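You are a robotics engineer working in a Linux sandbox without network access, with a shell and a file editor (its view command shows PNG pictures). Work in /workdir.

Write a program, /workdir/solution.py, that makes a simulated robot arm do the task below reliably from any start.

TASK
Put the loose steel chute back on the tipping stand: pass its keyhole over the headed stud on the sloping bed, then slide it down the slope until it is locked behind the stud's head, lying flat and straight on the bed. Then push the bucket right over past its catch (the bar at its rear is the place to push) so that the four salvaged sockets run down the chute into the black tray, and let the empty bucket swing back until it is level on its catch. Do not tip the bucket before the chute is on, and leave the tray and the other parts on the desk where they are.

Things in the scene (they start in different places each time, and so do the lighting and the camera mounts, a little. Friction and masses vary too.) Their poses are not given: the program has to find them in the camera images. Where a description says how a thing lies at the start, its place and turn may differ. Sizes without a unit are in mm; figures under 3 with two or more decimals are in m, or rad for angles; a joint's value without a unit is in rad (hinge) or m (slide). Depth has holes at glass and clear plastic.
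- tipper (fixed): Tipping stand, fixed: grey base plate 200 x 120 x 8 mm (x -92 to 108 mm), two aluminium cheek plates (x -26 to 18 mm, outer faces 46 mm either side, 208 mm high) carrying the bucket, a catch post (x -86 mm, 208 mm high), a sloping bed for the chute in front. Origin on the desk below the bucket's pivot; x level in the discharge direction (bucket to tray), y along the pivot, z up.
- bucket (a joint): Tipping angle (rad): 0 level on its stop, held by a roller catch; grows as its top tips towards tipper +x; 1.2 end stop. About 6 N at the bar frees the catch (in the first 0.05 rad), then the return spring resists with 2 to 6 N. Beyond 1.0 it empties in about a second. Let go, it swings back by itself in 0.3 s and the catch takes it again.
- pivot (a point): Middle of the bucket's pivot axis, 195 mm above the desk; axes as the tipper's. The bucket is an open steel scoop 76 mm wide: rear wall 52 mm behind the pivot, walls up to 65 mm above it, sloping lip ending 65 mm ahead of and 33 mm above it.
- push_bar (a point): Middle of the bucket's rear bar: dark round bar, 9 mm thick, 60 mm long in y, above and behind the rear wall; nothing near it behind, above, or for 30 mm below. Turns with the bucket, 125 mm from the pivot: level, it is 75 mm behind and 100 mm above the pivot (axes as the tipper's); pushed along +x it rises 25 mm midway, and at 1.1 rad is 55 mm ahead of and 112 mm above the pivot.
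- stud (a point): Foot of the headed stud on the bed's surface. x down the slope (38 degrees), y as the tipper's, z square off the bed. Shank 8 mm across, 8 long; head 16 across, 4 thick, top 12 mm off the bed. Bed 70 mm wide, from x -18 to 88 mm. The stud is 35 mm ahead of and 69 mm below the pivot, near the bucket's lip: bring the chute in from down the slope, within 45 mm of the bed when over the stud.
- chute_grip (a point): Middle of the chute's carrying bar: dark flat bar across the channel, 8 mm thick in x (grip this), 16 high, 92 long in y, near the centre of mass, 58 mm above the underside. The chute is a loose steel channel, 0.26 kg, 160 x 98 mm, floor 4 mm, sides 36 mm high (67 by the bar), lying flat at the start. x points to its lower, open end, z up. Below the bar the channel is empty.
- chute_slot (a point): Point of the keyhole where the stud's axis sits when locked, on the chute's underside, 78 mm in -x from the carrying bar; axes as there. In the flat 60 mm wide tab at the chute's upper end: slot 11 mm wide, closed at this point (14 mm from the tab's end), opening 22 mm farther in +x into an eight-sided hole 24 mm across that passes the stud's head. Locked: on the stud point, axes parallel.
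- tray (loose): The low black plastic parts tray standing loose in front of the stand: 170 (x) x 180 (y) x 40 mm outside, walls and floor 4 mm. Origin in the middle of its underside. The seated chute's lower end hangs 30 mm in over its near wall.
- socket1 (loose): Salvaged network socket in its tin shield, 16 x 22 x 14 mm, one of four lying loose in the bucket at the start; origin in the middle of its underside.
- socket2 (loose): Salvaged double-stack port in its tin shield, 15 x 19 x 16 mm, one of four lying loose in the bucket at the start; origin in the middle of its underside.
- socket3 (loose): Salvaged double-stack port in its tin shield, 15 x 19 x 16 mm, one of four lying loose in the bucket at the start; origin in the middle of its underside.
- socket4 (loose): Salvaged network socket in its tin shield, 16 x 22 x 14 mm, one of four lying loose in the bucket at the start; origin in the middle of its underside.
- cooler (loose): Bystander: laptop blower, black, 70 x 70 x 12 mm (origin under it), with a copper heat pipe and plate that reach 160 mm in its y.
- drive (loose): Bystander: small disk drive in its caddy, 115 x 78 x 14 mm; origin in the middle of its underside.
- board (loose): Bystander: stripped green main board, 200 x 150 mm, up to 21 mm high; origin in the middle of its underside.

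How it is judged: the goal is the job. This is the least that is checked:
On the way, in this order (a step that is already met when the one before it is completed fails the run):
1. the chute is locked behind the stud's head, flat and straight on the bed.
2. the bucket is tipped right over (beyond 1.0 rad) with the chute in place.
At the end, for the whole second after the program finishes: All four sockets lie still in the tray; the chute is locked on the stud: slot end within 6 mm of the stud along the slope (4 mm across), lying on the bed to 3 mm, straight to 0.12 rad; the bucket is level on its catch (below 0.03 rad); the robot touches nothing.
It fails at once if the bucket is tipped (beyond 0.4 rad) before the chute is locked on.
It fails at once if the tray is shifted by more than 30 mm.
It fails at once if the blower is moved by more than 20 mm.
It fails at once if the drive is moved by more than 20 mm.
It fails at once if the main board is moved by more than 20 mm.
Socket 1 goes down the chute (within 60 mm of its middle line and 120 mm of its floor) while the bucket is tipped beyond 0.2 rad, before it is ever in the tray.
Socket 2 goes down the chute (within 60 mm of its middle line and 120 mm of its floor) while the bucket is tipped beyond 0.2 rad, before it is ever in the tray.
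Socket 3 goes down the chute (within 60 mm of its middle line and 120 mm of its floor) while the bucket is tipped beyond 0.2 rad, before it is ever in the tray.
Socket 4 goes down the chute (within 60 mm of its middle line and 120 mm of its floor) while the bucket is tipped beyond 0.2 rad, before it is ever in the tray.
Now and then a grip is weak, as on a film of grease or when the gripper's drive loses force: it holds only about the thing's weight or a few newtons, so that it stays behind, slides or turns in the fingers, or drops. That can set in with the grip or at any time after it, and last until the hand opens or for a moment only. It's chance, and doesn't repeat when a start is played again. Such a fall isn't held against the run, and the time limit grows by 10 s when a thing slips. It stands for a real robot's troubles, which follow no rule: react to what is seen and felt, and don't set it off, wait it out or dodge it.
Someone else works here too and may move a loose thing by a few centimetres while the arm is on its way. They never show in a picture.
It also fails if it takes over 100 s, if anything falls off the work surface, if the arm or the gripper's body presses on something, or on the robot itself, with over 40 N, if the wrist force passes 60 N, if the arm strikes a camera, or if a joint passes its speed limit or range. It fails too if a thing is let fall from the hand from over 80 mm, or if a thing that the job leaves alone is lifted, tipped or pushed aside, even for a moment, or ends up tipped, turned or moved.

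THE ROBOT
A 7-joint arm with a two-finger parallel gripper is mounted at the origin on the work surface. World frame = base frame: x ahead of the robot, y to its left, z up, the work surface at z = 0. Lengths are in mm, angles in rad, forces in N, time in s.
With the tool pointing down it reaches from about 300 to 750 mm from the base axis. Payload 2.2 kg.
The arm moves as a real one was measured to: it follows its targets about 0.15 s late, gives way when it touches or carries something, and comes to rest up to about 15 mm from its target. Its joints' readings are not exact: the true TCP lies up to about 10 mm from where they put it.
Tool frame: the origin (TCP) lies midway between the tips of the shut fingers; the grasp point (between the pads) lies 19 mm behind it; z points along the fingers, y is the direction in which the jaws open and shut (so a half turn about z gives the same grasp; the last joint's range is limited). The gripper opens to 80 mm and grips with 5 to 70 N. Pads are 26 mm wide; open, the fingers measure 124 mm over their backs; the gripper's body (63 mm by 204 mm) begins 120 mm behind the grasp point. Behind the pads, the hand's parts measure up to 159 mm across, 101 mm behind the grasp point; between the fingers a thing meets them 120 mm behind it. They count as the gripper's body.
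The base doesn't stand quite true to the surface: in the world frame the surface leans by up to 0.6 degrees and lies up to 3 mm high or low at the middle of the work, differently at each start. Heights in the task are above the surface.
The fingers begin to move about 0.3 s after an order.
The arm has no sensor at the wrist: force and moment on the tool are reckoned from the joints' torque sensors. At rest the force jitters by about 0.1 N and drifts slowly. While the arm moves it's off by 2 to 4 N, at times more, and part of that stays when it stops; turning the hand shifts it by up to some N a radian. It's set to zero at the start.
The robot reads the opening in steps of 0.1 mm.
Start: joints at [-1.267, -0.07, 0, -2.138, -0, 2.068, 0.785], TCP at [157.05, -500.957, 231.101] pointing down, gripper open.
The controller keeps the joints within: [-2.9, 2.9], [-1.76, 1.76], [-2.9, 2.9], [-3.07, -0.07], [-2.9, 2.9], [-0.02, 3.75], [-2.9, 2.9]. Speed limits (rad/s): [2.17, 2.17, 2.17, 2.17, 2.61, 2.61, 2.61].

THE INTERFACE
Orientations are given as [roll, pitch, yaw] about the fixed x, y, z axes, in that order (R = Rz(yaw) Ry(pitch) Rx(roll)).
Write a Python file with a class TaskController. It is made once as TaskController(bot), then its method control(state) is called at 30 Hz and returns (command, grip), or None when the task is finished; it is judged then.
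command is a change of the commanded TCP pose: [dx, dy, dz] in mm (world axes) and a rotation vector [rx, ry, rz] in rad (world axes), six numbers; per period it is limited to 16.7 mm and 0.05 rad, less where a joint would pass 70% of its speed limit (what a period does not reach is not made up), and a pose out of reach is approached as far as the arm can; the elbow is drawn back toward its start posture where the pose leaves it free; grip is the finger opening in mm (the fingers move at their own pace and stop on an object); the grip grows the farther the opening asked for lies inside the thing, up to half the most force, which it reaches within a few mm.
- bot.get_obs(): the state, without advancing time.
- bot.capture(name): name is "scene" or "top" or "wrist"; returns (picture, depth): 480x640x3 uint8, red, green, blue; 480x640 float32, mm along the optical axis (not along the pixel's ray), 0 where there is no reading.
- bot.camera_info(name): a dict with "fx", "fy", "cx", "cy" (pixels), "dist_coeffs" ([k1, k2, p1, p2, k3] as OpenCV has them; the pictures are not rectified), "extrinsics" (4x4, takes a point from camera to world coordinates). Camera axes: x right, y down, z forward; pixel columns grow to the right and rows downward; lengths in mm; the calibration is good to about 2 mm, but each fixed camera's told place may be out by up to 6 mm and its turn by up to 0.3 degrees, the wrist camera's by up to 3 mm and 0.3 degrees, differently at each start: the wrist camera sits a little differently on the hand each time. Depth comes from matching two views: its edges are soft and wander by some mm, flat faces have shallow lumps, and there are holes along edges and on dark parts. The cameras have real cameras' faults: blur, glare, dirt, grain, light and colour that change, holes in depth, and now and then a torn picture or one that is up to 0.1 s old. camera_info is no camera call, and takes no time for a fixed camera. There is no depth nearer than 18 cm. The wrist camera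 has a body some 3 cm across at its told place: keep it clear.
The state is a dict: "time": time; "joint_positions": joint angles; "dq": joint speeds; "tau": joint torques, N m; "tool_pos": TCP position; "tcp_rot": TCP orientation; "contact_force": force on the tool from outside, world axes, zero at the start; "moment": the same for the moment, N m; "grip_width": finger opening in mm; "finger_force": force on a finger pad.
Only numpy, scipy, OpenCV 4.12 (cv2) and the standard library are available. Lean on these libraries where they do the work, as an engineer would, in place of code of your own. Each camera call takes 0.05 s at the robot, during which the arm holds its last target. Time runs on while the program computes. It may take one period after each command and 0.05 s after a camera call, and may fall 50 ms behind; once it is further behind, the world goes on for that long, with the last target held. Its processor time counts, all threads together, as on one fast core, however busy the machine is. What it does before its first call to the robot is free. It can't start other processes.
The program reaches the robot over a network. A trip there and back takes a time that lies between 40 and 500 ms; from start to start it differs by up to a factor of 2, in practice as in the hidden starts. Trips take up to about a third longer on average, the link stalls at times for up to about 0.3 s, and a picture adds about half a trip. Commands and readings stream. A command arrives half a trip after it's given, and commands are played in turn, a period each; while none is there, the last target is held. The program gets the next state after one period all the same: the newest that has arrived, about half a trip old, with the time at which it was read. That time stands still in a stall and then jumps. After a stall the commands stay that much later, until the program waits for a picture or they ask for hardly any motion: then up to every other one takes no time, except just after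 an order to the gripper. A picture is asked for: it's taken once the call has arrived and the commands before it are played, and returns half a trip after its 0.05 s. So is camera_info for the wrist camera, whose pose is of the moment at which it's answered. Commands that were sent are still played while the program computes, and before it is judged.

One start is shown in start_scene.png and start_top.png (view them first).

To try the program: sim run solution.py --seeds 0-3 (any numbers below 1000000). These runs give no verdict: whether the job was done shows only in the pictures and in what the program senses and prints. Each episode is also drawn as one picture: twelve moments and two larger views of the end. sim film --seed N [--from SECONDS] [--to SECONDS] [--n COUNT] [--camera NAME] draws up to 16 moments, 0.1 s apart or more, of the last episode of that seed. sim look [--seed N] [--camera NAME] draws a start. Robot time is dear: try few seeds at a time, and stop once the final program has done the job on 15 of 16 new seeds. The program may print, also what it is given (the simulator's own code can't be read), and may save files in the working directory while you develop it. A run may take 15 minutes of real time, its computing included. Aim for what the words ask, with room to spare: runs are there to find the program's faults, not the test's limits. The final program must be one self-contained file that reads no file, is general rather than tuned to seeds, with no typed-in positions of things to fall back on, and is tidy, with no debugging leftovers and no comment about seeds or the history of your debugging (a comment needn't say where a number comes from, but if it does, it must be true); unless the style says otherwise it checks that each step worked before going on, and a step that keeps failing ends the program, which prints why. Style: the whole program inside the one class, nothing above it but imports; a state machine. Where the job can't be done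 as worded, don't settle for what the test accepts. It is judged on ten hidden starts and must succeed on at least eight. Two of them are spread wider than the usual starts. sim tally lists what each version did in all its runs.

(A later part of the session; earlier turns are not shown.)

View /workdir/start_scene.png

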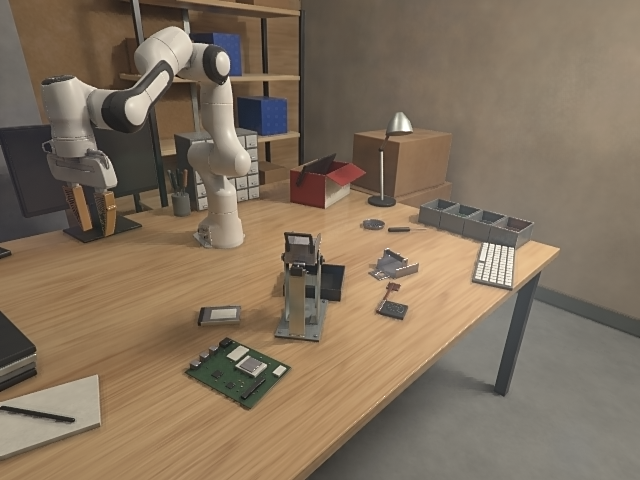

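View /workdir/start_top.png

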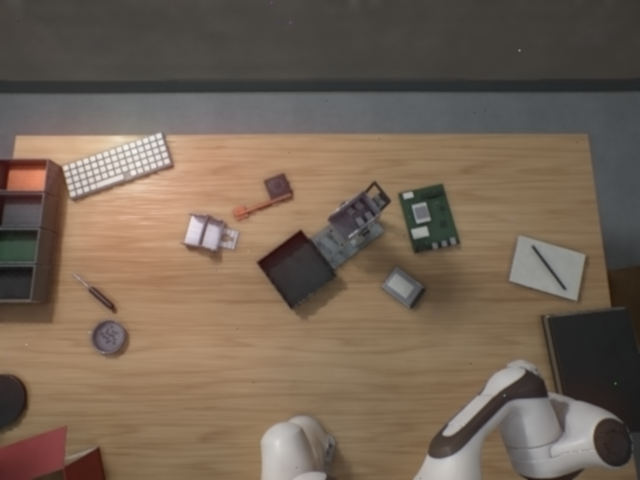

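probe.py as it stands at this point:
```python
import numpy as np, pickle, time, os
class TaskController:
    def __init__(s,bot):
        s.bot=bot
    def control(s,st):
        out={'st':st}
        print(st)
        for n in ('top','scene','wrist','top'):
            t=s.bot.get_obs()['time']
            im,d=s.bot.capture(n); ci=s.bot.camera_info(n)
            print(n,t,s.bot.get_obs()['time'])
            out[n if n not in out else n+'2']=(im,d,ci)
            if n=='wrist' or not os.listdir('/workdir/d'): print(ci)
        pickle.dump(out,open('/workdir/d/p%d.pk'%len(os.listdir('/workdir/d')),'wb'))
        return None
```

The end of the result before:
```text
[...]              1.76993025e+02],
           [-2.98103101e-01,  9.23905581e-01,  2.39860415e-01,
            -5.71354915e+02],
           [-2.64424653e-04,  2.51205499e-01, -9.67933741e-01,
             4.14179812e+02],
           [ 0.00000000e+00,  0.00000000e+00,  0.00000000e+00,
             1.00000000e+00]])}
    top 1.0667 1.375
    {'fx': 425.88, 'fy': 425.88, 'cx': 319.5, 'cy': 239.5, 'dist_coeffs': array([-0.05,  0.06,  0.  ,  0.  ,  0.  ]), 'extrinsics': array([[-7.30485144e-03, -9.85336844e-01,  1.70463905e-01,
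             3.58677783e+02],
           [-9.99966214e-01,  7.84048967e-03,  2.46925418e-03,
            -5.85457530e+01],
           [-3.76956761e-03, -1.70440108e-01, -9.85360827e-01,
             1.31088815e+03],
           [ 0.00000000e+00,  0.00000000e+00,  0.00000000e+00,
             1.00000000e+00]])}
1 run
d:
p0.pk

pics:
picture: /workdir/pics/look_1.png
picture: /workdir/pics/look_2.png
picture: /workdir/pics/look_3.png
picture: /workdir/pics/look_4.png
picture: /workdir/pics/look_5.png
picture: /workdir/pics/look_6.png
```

```bash
cd /workdir; sim run probe.py --seeds 1-11 | grep -E "seed|top|wrist [0-9]"; cat > v.py <<'E'
import pickle,cv2,numpy as np
ims=[]
for i in range(12):
    o=pickle.load(open(f'd/p{i}.pk','rb')); ims.append(o['top'][0][100:400,100:560,::-1])
cv2.imwrite('a.png',np.vstack([np.hstack(ims[i:i+3]) for i in range(0,12,3)]))
o=pickle.load(open('d/p0.pk','rb'))
def col(d,a,b):
    c=cv2.applyColorMap(np.clip((d-a)/(b-a)*255,0,255).astype('u1'),cv2.COLORMAP_TURBO);c[d==0]=0;return c
cv2.imwrite('b.png',np.vstack([np.hstack([o['wrist'][0][...,::-1],col(o['wrist'][1],150,600)]),np.hstack([o['top'][0][...,::-1],col(o['top'][1],1000,1500)])]))
E
python3 v.py; ls d pics
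```

View /workdir/a.png

View /workdir/b.png

```text
seed 1: ran (2.63 s)
    top 0.0 0.2083
    wrist 0.4667 0.9417
    top 0.9417 1.25
seed 2: ran (2.47 s)
    top 0.0 0.175
    wrist 0.4333 0.8417
    top 0.8417 1.1
seed 3: ran (2.83 s)
    top 0.0 0.2333
    wrist 0.575 1.075
    top 1.075 1.4333
seed 4: ran (2.58 s)
    top 0.0 0.2
    wrist 0.5 0.9417
    top 0.9417 1.2
seed 5: ran (2.88 s)
    top 0.0 0.425
    wrist 0.725 1.2083
    top 1.2083 1.5
seed 6: ran (2.3 s)
    top 0.0 0.1667
    wrist 0.3917 0.7167
    top 0.7167 0.95
seed 7: ran (2.53 s)
    top 0.0 0.1833
    wrist 0.4583 0.8833
    top 0.8833 1.1583
seed 8: ran (2.24 s)
    top 0.0 0.15
    wrist 0.375 0.6833
    top 0.6833 0.8833
seed 9: ran (2.38 s)
    top 0.0 0.175
    wrist 0.4 0.7833
    top 0.7833 1.025
seed 10: ran (2.47 s)
    top 0.0 0.175
    wrist 0.4083 0.7583
    top 0.7583 1.1083
seed 11: ran (2.42 s)
    top 0.0 0.1583
    wrist 0.4167 0.7833
    top 0.7833 1.0583
d:
p0.pk
p1.pk
p10.pk
p11.pk
p2.pk
p3.pk
p4.pk
p5.pk
p6.pk
p7.pk
p8.pk
p9.pk

pics:
look_1.png
look_2.png
look_3.png
look_4.png
look_5.png
look_6.png
```

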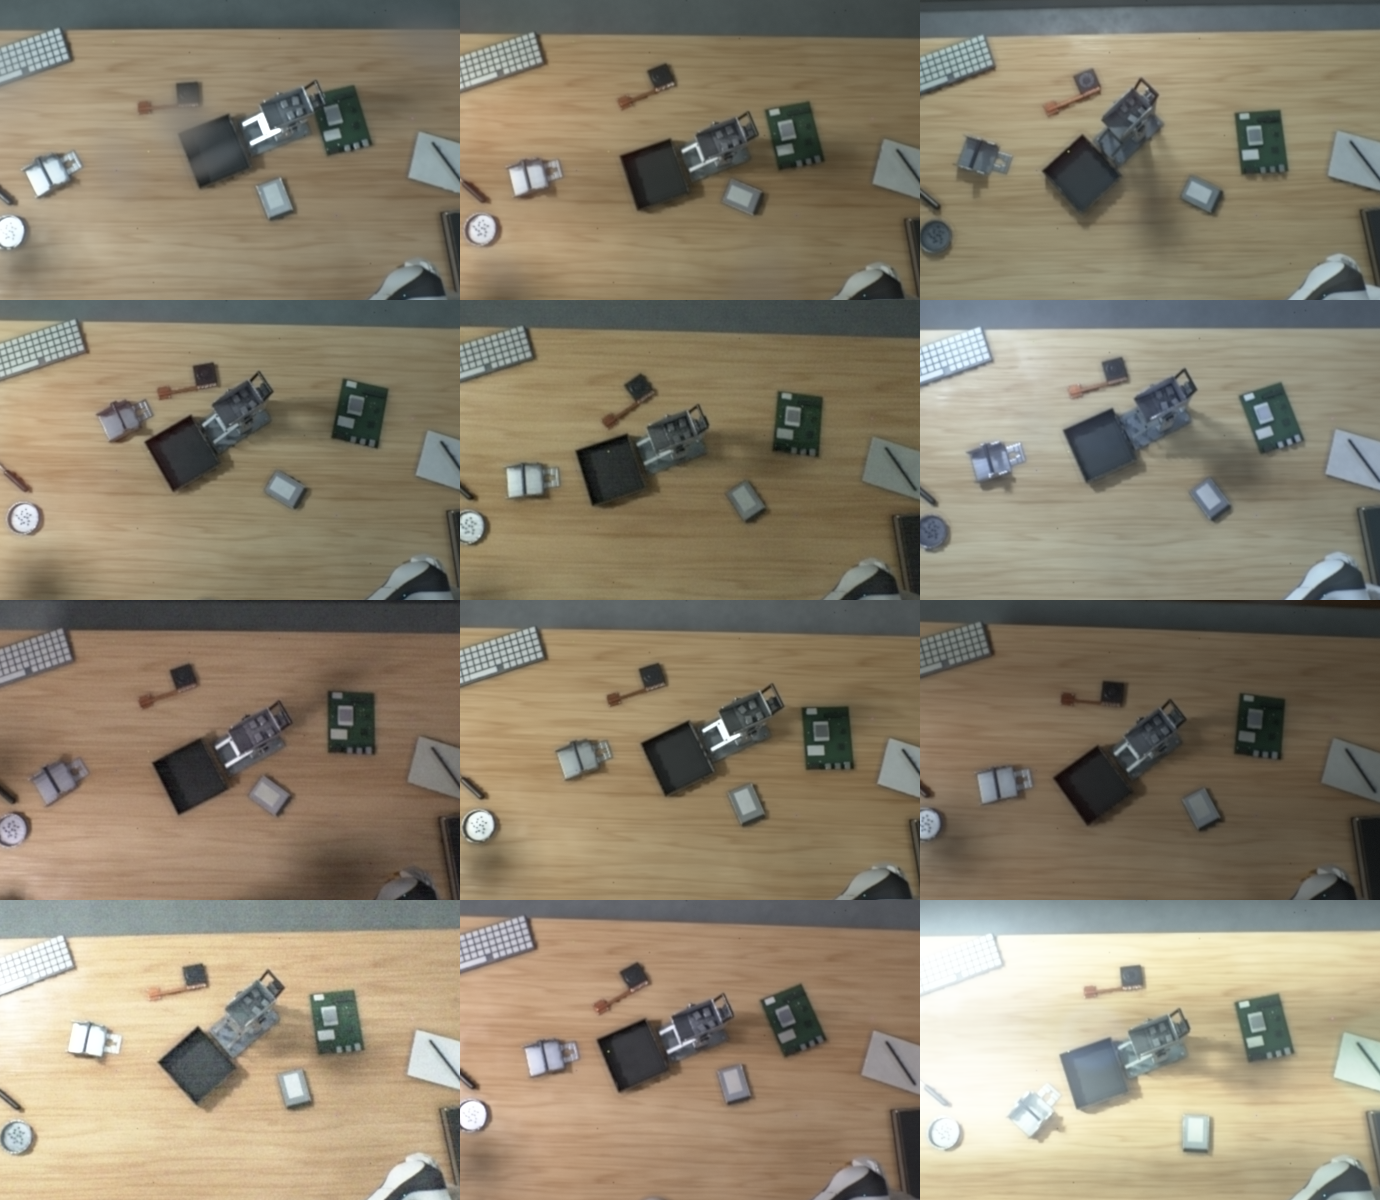

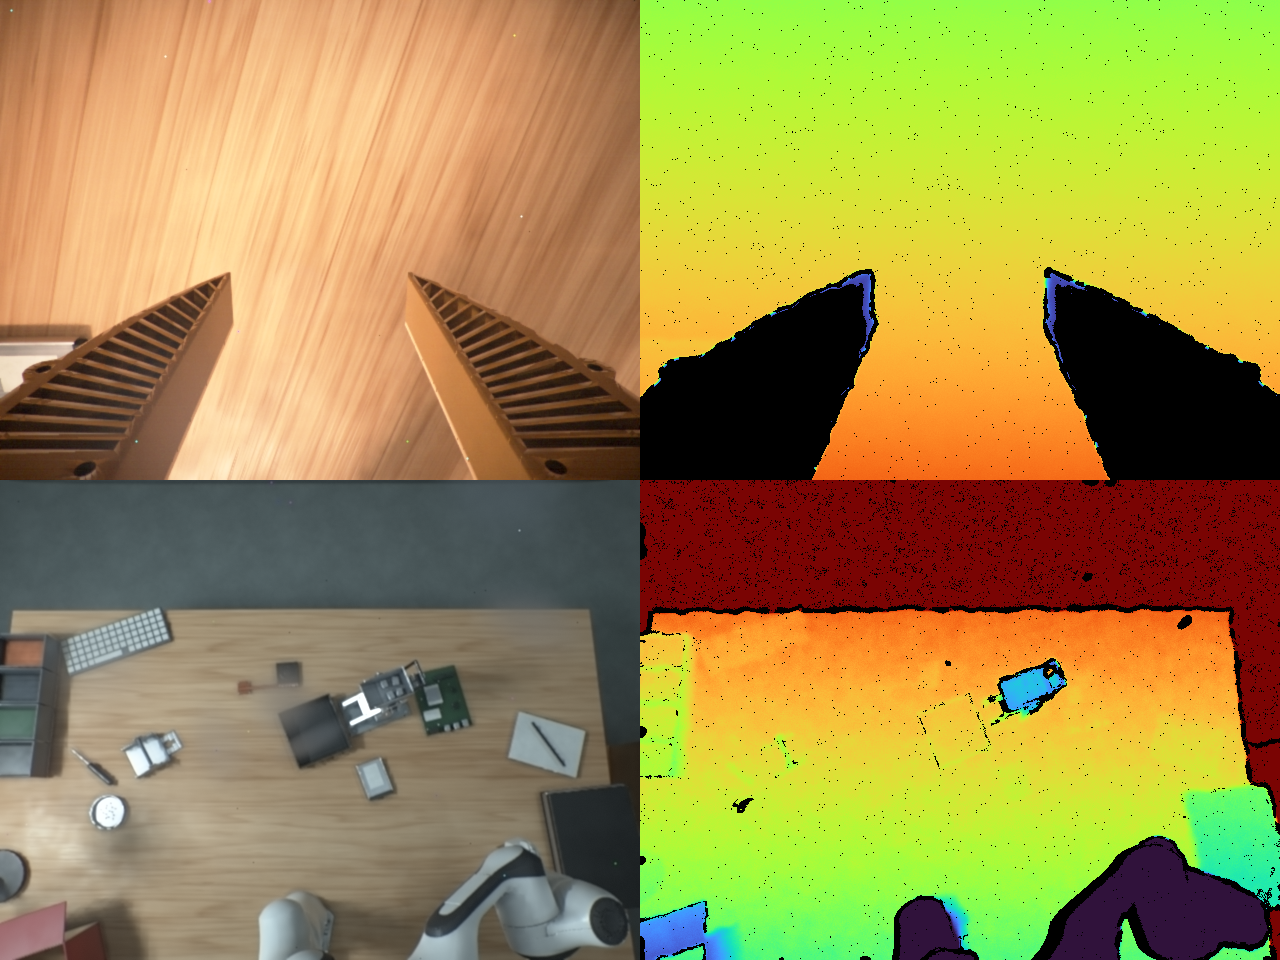

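```bash
cd /workdir; cat > u.py <<'E'
import pickle,cv2,numpy as np
def col(d,a,b):
    c=cv2.applyColorMap(np.clip((np.nan_to_num(d)-a)/(b-a)*255,0,255).astype('u1'),cv2.COLORMAP_TURBO);c[(d==0)|np.isnan(d)]=0;return c
def K(ci): return np.array([[ci['fx'],0,ci['cx']],[0,ci['fy'],ci['cy']],[0,0,1]])
def cloud(d,ci):
    uv=np.stack(np.meshgrid(np.arange(640.),np.arange(480.)),-1).reshape(-1,1,2)
    r=cv2.undistortPoints(uv,K(ci),np.array(ci['dist_coeffs'])).reshape(480,640,2)
    P=np.dstack([r*d[...,None],d]);T=ci['extrinsics'];P=P@T[:3,:3].T+T[:3,3];P[d==0]=np.nan;return P
def grid(ims,n):
    ims=list(ims)
    while len(ims)%n: ims.append(ims[0]*0)
    return np.vstack([np.hstack(ims[i:i+n]) for i in range(0,len(ims),n)])
E
cat > v.py <<'E'
from u import *
ims=[]
for i in (0,2,3,6,9,11):
    o=pickle.load(open(f'd/p{i}.pk','rb')); P=cloud(*o['top'][1:])
    ims.append(cv2.resize(col(P[140:330,100:460,2],-10,120),None,fx=2,fy=2,interpolation=0))
cv2.imwrite('a.png',grid(ims,2))
E
python3 v.py
```

View /workdir/a.png

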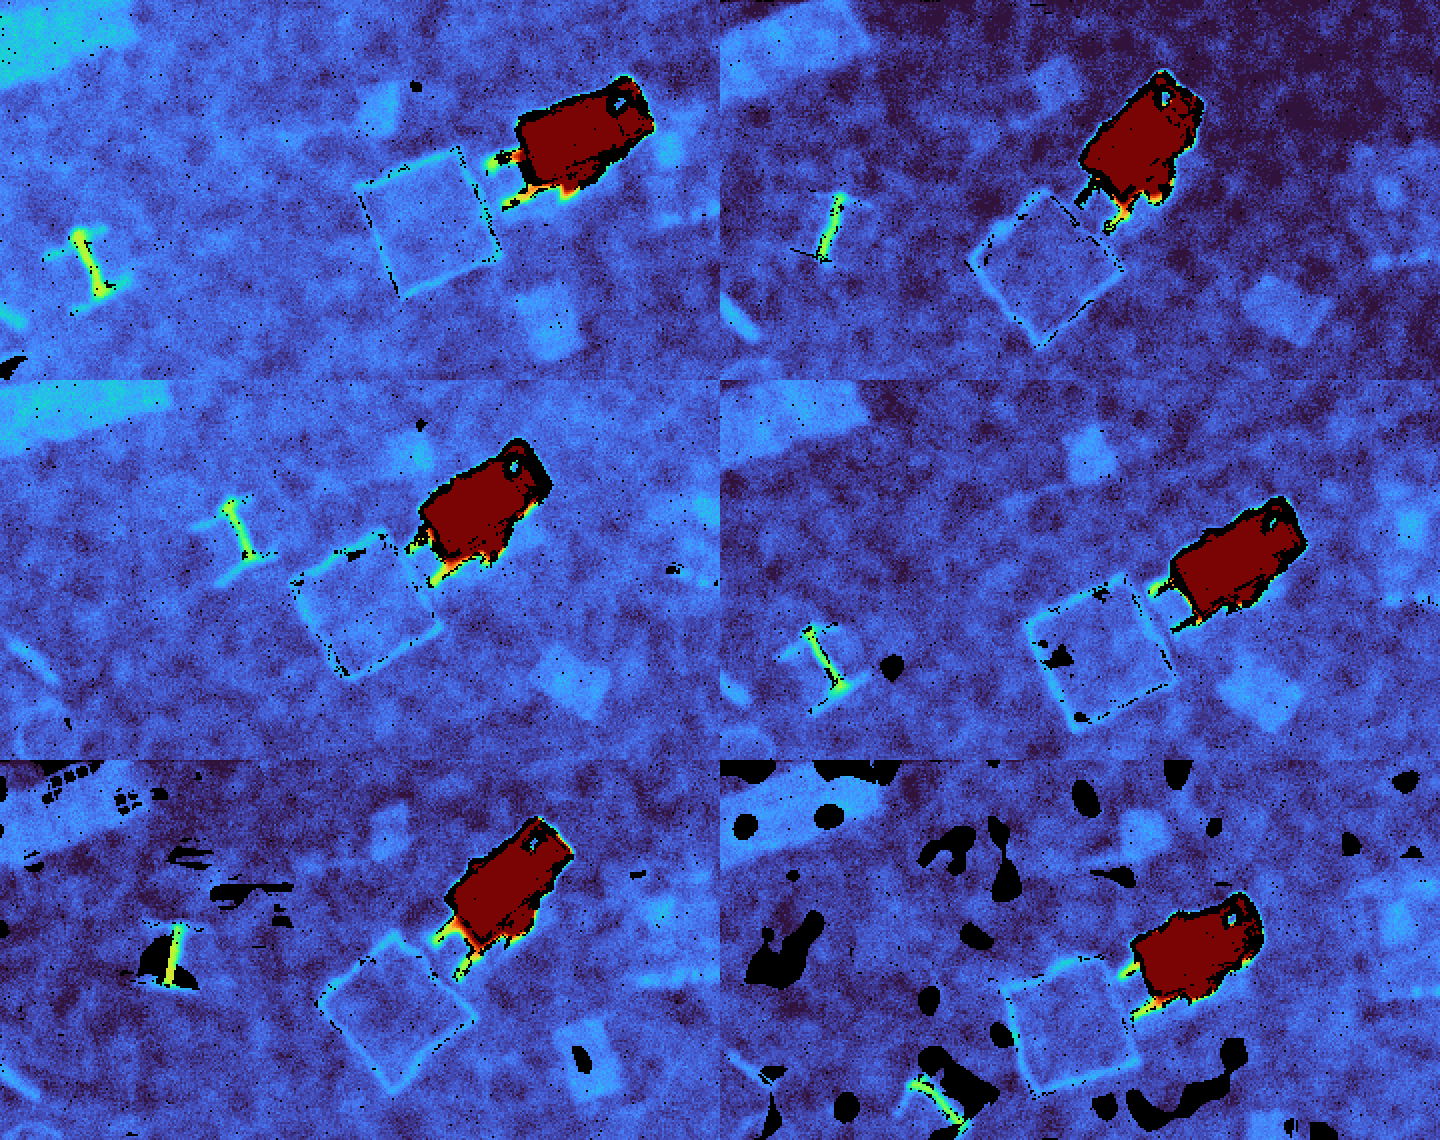

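```bash
cd /workdir; cat > base.py <<'E'
import numpy as np, cv2, pickle, os
from scipy.spatial.transform import Rotation as Rot
from scipy import ndimage
class Base:
    def __init__(s,bot):
        s.bot=bot; s.g=s.run(); s.grip=80; s.log=[]; s.shots=[]
        s.cmd=s.pose([157.05,-500.957,231.101],Rot.from_euler('xyz',[np.pi,0,-1.267]).as_matrix())
    def pose(s,p=(0,0,0),R=np.eye(3)):
        T=np.eye(4);T[:3,:3]=R;T[:3,3]=p;return T
    def tr(s,x=0,y=0,z=0,rx=0,ry=0,rz=0): return s.pose([x,y,z],Rot.from_euler('xyz',[rx,ry,rz]).as_matrix())
    def control(s,st):
        s.st=st; s.tcp=s.pose(st['tool_pos'],Rot.from_euler('xyz',st['tcp_rot']).as_matrix())
        s.log.append((dict(st),s.cmd.copy()))
        try: T=next(s.g)
        except StopIteration:
            pickle.dump((s.log,s.shots),open('/workdir/d/e%d.pk'%len([f for f in os.listdir('/workdir/d') if f[0]=='e']),'wb'));return None
        if T is None: T=s.cmd
        d=s.diff(T,s.cmd); s.cmd=T
        return d,s.grip
    def diff(s,A,B): return np.r_[A[:3,3]-B[:3,3],Rot.from_matrix(A[:3,:3]@B[:3,:3].T).as_rotvec()]
    def add(s,T,d): return s.pose(T[:3,3]+d[:3],Rot.from_rotvec(d[3:]).as_matrix()@T[:3,:3])
    def move(s,T,v=250,w=.8):
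        A=s.cmd; d=s.diff(T,A); n=int(30*max(1.5*np.linalg.norm(d[:3])/v,1.5*np.linalg.norm(d[3:])/w,.3))
        for i in range(1,n+1):
            u=i/n; yield s.add(A,d*u*u*(3-2*u))
    def wait(s,t):
        for i in range(int(t*30)): yield
    def shot(s,n='wrist'):
        im,d=s.bot.capture(n);ci=s.bot.camera_info(n);s.shots.append((im,d,ci,s.bot.get_obs()));return d,ci
    def rep(s,l,T=None):
        print(l,'t%.1f'%s.st['time'],'err',np.round(s.diff(s.tcp,s.cmd if T is None else T)*[1,1,1,1e3,1e3,1e3],1),'F',s.st['contact_force'].round(1),'q',s.st['joint_positions'].round(2),s.st['grip_width'],s.st['finger_force'])
    def cloud(s,d,ci):
        uv=np.stack(np.meshgrid(np.arange(640.),np.arange(480.)),-1).reshape(-1,1,2)
        K=np.array([[ci['fx'],0,ci['cx']],[0,ci['fy'],ci['cy']],[0,0,1]])
        r=cv2.undistortPoints(uv,K,np.array(ci['dist_coeffs'])).reshape(480,640,2)
        P=np.dstack([r*d[...,None],d]);T=ci['extrinsics'];P=P@T[:3,:3].T+T[:3,3];P[d==0]=np.nan;return P
    def coarse(s):
        P=s.cloud(*s.shot('top'));x,y,z=P.transpose(2,0,1)
        m=(x>300)&(x<850)&(abs(y)<350)&(z>170)&(z<320)&(y>-330)
        p=P[m];c=np.median(p,0);p=p[np.linalg.norm(p[:,:2]-c[:2],axis=1)<110]
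        c=p.mean(0);a=np.linalg.svd(p[:,:2]-c[:2],full_matrices=False)[2][0]
        if a[1]<0:a=-a
        S=s.tr(c[0]+5*a[0],c[1]+5*a[1],0,rz=np.arctan2(a[1],a[0]))
        m=(x>300)&(x<750)&(y>100)&(y<560)&(z>45)&(z<80)&(np.hypot(x-c[0],y-c[1])>170)
        l,n=ndimage.label(m);k=np.bincount(l.ravel())[1:].argmax()+1;p=P[l==k];c=p.mean(0);a=np.linalg.svd(p[:,:2]-c[:2],full_matrices=False)[2][1]
        if a[1]<0:a=-a
        C=s.tr(c[0],c[1],0,rz=np.arctan2(a[1],a[0]))
        print(S[:2,3],np.arctan2(S[1,0],S[0,0]),C[:2,3],np.arctan2(C[1,0],C[0,0]))
        return S,C
E
cat base.py > ex.py; cat >> ex.py <<'E'
class TaskController(Base):
    def run(s):
        S,C=s.coarse()
        H=s.tr(rx=np.pi,rz=-np.pi/2)
        B=S@s.tr(35,0,126,ry=np.radians(38))
        yield from s.move(s.tr(380,-280,400,rx=np.pi,rz=-.5))
        yield from s.move(s.tr(420,0,400,rx=np.pi,rz=0))
        for T in (B@s.tr(90,0,150)@H,B@s.tr(78,0,90)@H,B@s.tr(90,0,200)@H,C@s.tr(0,0,260)@H,C@s.tr(0,0,130)@H):
            yield from s.move(T); yield from s.wait(.6); s.rep('a'); yield from s.wait(.6); s.rep('b'); s.shot()
        s.grip=40
        T=C@s.tr(0,0,80)@H
        for k in range(5):
            yield from s.move(s.add(s.cmd,s.diff(T,s.tcp))); yield from s.wait(.7); s.rep('c',T)
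        s.shot()
        T=C@s.tr(0,0,39)@H
        for k in range(2):
            yield from s.move(s.add(s.cmd,s.diff(T,s.tcp)),60); yield from s.wait(.7); s.rep('c',T)
        s.grip=0; yield from s.wait(1.5); s.rep('g'); s.shot()
        yield from s.move(s.add(s.cmd,np.r_[0,0,150,0,0,0])); yield from s.wait(1);s.rep('l');s.shot()
        yield from s.move(B@s.tr(150,0,140)@H); yield from s.wait(1);s.rep('l');s.shot()
        T=B@s.tr(85,0,39+35)@H
        for k in range(2):
            yield from s.move(s.add(s.cmd,s.diff(T,s.tcp)),60); yield from s.wait(.7); s.rep('c',T)
        s.shot()
E
sim run ex.py --seeds 1-1
cat > v.py <<'E'
from u import *
import sys
log,sh=pickle.load(open(f'd/e{sys.argv[1]}.pk','rb'))
ims=[s[0][...,::-1] for s in sh[1:]]
cv2.imwrite('a.png',grid(ims[:6],2));cv2.imwrite('b.png',grid(ims[6:]+[col(sh[i][1],180,450) for i in (2,-1)],2))
E
python3 v.py 0
```

View /workdir/a.png

View /workdir/b.png

```text
seed 1: ran (40.5 s, 0.12 s of it while the program computed)
  peaks (forces smoothed over 0.04 s; joint_speed as a share of its limit): {'wrist_N': 2.78, 'joint_speed': 0.35}
  printed:
    [621.15329878 -12.52343492] 2.28410773898095 [517.33732904 471.08987181] 1.3160334496129023
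    a t6.5 err [-4.9 -2.1 -2.2 -4.7 16.9  3. ] F [-2.   7.1 -1.7] q [-0.04 -0.15  0.6  -2.44 -0.77  2.26  1.14] 80.00999999999999 0.0
    b t7.1 err [-4.  -0.4 -2.   1.5 15.1  8.8] F [-0.7  7.2 -1.2] q [ 0.05 -0.14  0.51 -2.44 -0.78  2.26  1.15] 80.00999999999999 0.0
    a t8.6 err [-4.   0.  -5.4 -3.9 23.7  3.5] F [-1.4  7.  -0.5] q [ 0.12 -0.    0.34 -2.42 -0.95  2.33  1.22] 80.00999999999999 0.0
    b t9.2 err [-3.8 -0.4 -5.3 -3.4 23.4  2.2] F [-1.4  6.9 -0.9] q [ 0.18 -0.    0.27 -2.42 -0.95  2.33  1.22] 80.00999999999999 0.0
    a t10.9 err [  4.    2.3  -0.8   9.  -24.5   0.1] F [ 0.6  7.5 -1. ] q [ 0.37 -0.19  0.27 -2.41 -0.76  2.15  1.18] 80.00999999999999 0.0
    b t11.4 err [  3.7   2.8  -1.4  12.2 -22.2   0.3] F [ 0.6  6.8 -1.3] q [ 0.39 -0.19  0.25 -2.41 -0.76  2.15  1.18] 80.00999999999999 0.0
    a t14.7 err [  3.2  -2.   -3.4   0.2 -21.4  25.7] F [ 1.   3.5 -0.5] q [ 0.64  0.47  0.13 -1.35 -0.08  1.83  1.79] 80.00999999999999 0.0
    b t15.3 err [  3.2  -1.8  -3.5  -0.3 -21.3  19.5] F [ 0.9  3.5 -0.7] q [ 0.66  0.47  0.1  -1.35 -0.06  1.83  1.79] 80.00999999999999 0.0
    a t17.2 err [ -0.4  -3.4  -5.  -22.1   8.7  16.9] F [1.2 3.9 0.4] q [ 0.69  0.57  0.06 -1.51 -0.05  2.06  1.79] 80.00999999999999 0.0
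    b t17.8 err [ -0.3  -3.4  -5.1 -22.6   8.4  13.7] F [1.3 4.2 0.2] q [ 0.7   0.57  0.05 -1.51 -0.04  2.06  1.79] 80.00999999999999 0.0
    c t19.3 err [-0.5  0.1  0.4  4.3 -1.6  3.9] F [2.2 2.5 0. ] q [ 0.7   0.61  0.04 -1.57 -0.03  2.19  1.79] 40.32 0.0
    c t20.3 err [-0.1 -0.3  0.3  2.6 -2.9  1.9] F [ 1.7  2.1 -0.4] q [ 0.71  0.61  0.03 -1.57 -0.02  2.19  1.79] 39.942 0.0
    c t21.3 err [-0.2 -0.3  0.2  2.5 -2.9  0.4] F [ 1.9  1.7 -0.3] q [ 0.72  0.61  0.03 -1.57 -0.02  2.19  1.79] 39.942 0.0
    c t22.3 err [ 0.  -0.   0.5  2.9 -3.4 -0.6] F [ 1.6  1.8 -0.2] q [ 0.72  0.61  0.03 -1.57 -0.02  2.19  1.79] 39.942 0.0
    c t23.3 err [ 0.2  0.1  0.8  3.2 -3.9 -1.1] F [1.7 2.1 0.1] q [ 0.72  0.61  0.02 -1.57 -0.02  2.19  1.79] 39.942 0.0
    c t25.5 err [ -3.6  -2.9   1.3 -11.9  14.7  -1.5] F [2.4 3.9 1. ] q [ 0.72  0.67  0.02 -1.57 -0.02  2.22  1.79] 39.942 0.20362263114975576
    c t26.5 err [ 0.2  0.6  0.8 -1.1  2.5 -1.5] F [1.4 2.6 0.4] q [ 0.72  0.68  0.02 -1.57 -0.02  2.24  1.79] 39.942 0.3997898875968531
    g t28.0 err [ -3.8  -5.9  -0.8 -19.4   9.7  14.9] F [ 1.7  2.6 -0.7] q [ 0.72  0.68  0.02 -1.57 -0.02  2.25  1.79] 19.907999999999998 12.217317660106346
    l t30.4 err [  3.8  -0.4  -2.4   0.5 -19.7  13.8] F [ 1.7  3.2 -0.5] q [ 0.72  0.51  0.02 -1.46 -0.02  2.    1.79] 0.504 0.0
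    l t34.1 err [ -1.4  -0.9  -2.9 -11.2  -0.1 -31.9] F [-1.4  7.  -1.7] q [ 0.74 -0.01 -0.07 -2.43 -0.88  2.2   1.38] 0.504 0.0
    c t37.6 err [-4.7 -1.6  2.4  8.3 -1.   3.6] F [-0.9  6.8 -1. ] q [ 0.53  0.   -0.1  -2.44 -1.01  2.38  1.28] 0.504 0.0
    c t38.6 err [-0.4  0.8 -1.3  4.7  2.5  5.8] F [ 0.5  5.9 -1.2] q [ 0.51  0.03 -0.08 -2.43 -1.01  2.38  1.28] 0.504 0.0
seed 1 drawn, picture: /workdir/pics/film_13_1.png
1 run
```

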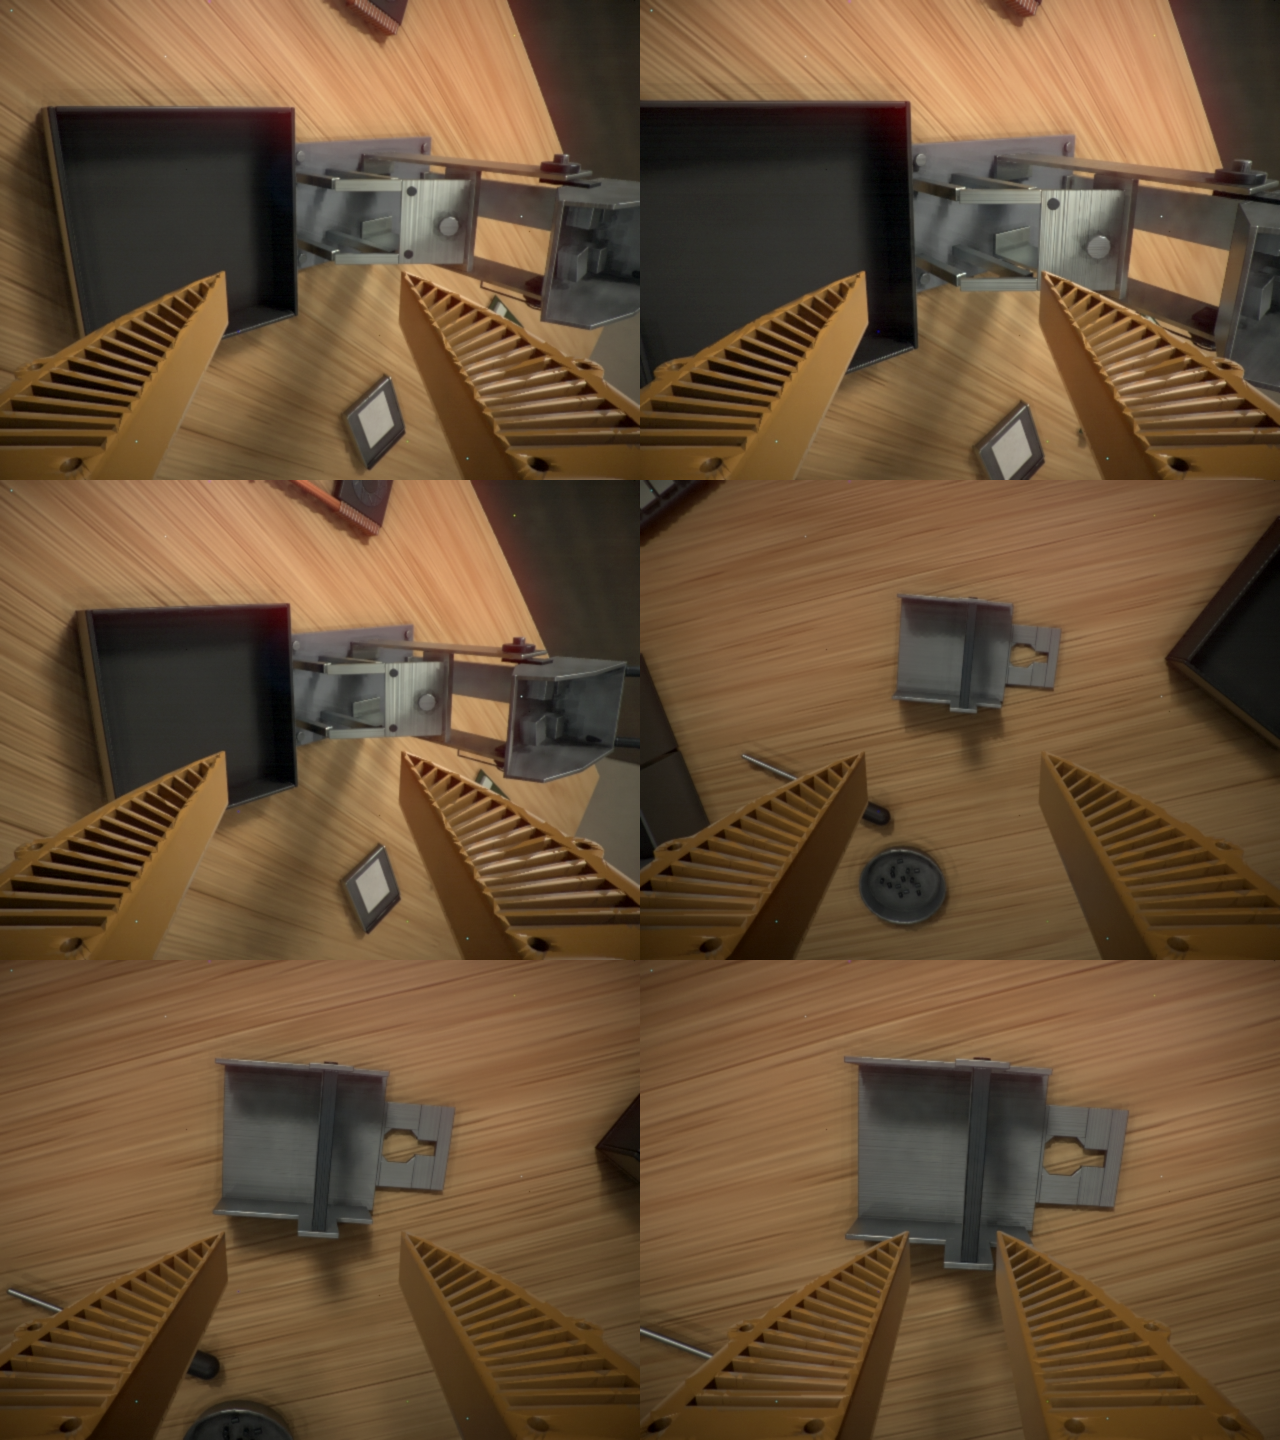

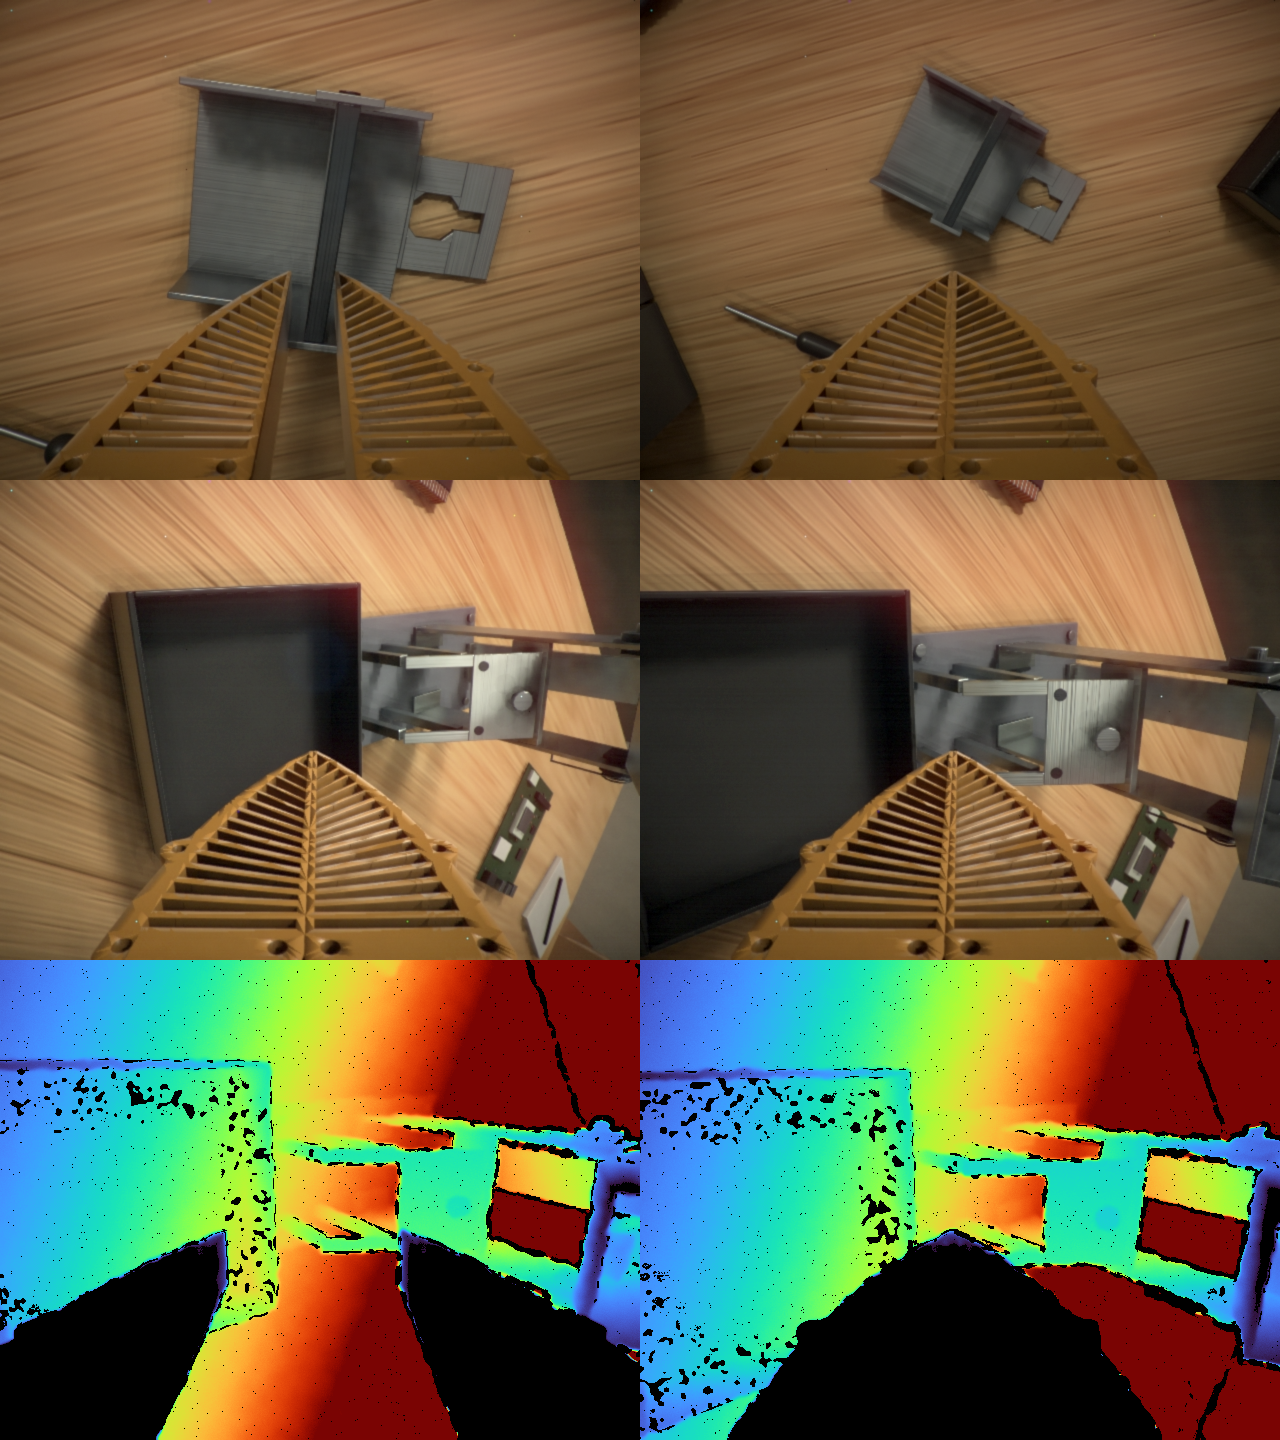

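```bash
cd /workdir; cat > v.py <<'E'
from u import *
from scipy.spatial.transform import Rotation as Rot
from base import Base
b=Base(None)
log,sh=pickle.load(open('d/e0.pk','rb'))
np.set_printoptions(precision=3,suppress=True)
for s in sh[1:]:
    T=b.pose(s[3]['tool_pos'],Rot.from_euler('xyz',s[3]['tcp_rot']).as_matrix());X=np.linalg.inv(T)@s[2]['extrinsics'];print(X[:3,3],Rot.from_matrix(X[:3,:3]).as_rotvec())
def ortho(s,F,z,xr,yr,k=5):
    x,y=np.meshgrid(np.arange(xr[0],xr[1],1/k),np.arange(yr[1],yr[0],-1/k));p=np.stack([x,y,x*0+z],-1).reshape(-1,3)
    M=np.linalg.inv(s[2]['extrinsics'])@F
    uv=cv2.projectPoints(p,cv2.Rodrigues(M[:3,:3])[0],M[:3,3],K(s[2]),np.array(s[2]['dist_coeffs']))[0].reshape(*x.shape,2).astype('f4')
    im=cv2.remap(s[0][...,::-1],uv,None,cv2.INTER_CUBIC);im=cv2.convertScaleAbs(im,alpha=1.4)
    P=cloud(s[1],s[2]);h=((P-F[:3,3])@F[:3,:3])[...,2].astype('f4');h=col(cv2.remap(h,uv,None,0)-z+1e-6,-15,15)
    for a in (im,h):
      for gx in range(-(-xr[0]//10)*10,xr[1],10):
        for gy in range(-(-yr[0]//10)*10,yr[1],10): cv2.circle(a,((gx-xr[0])*k,(yr[1]-gy)*k),3 if gx==0 or gy==0 else 1,(0,0,255),-1)
    return np.hstack([im,h])
s=sh[-1];P=cloud(s[1],s[2]);c=np.nanmean(P[256:262,465:471],(0,1))
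p=P[215:295,420:490].reshape(-1,3);p=p[np.linalg.norm(p-c,axis=1)>19];m=p.mean(0);n=np.linalg.svd(p-m,full_matrices=False)[2][2];n*=np.sign(n[2]);print(np.degrees(np.arccos(n[2])),np.arctan2(n[1],n[0]),(c-m)@n,c)
B=b.tr(*c,ry=np.radians(38),rz=2.29)@b.tr(z=-12)
o=[ortho(s,B,0,(-45,100),(-55,55)),ortho(sh[1],B,0,(-45,100),(-55,55))]
cv2.imwrite('a.png',np.vstack(o))
s=sh[6];P=cloud(s[1],s[2]);a=np.nanmean(P[118:122,340:344],(0,1));e=np.nanmean(P[278:282,329:333],(0,1));print(a,e,np.nanmean(P[50:60,340:344],(0,1)))
d=a-e;c=(a+e)/2
C=b.tr(c[0],c[1],c[2]-66,rz=np.arctan2(d[1],d[0])+np.pi/2)
cv2.imwrite('b.png',np.vstack([ortho(s,C,z,(-100,80),(-55,55),4) for z in (4,36,66)]))
E
python3 v.py
```

View /workdir/a.png

View /workdir/b.png

```text
Traceback (most recent call last):
  File "/workdir/v.py", line 4, in <module>
    b=Base(None)
  File "/workdir/base.py", line 6, in __init__
    s.bot=bot; s.g=s.run(); s.grip=80; s.log=[]; s.shots=[]
                   ^^^^^
AttributeError: 'Base' object has no attribute 'run'
```

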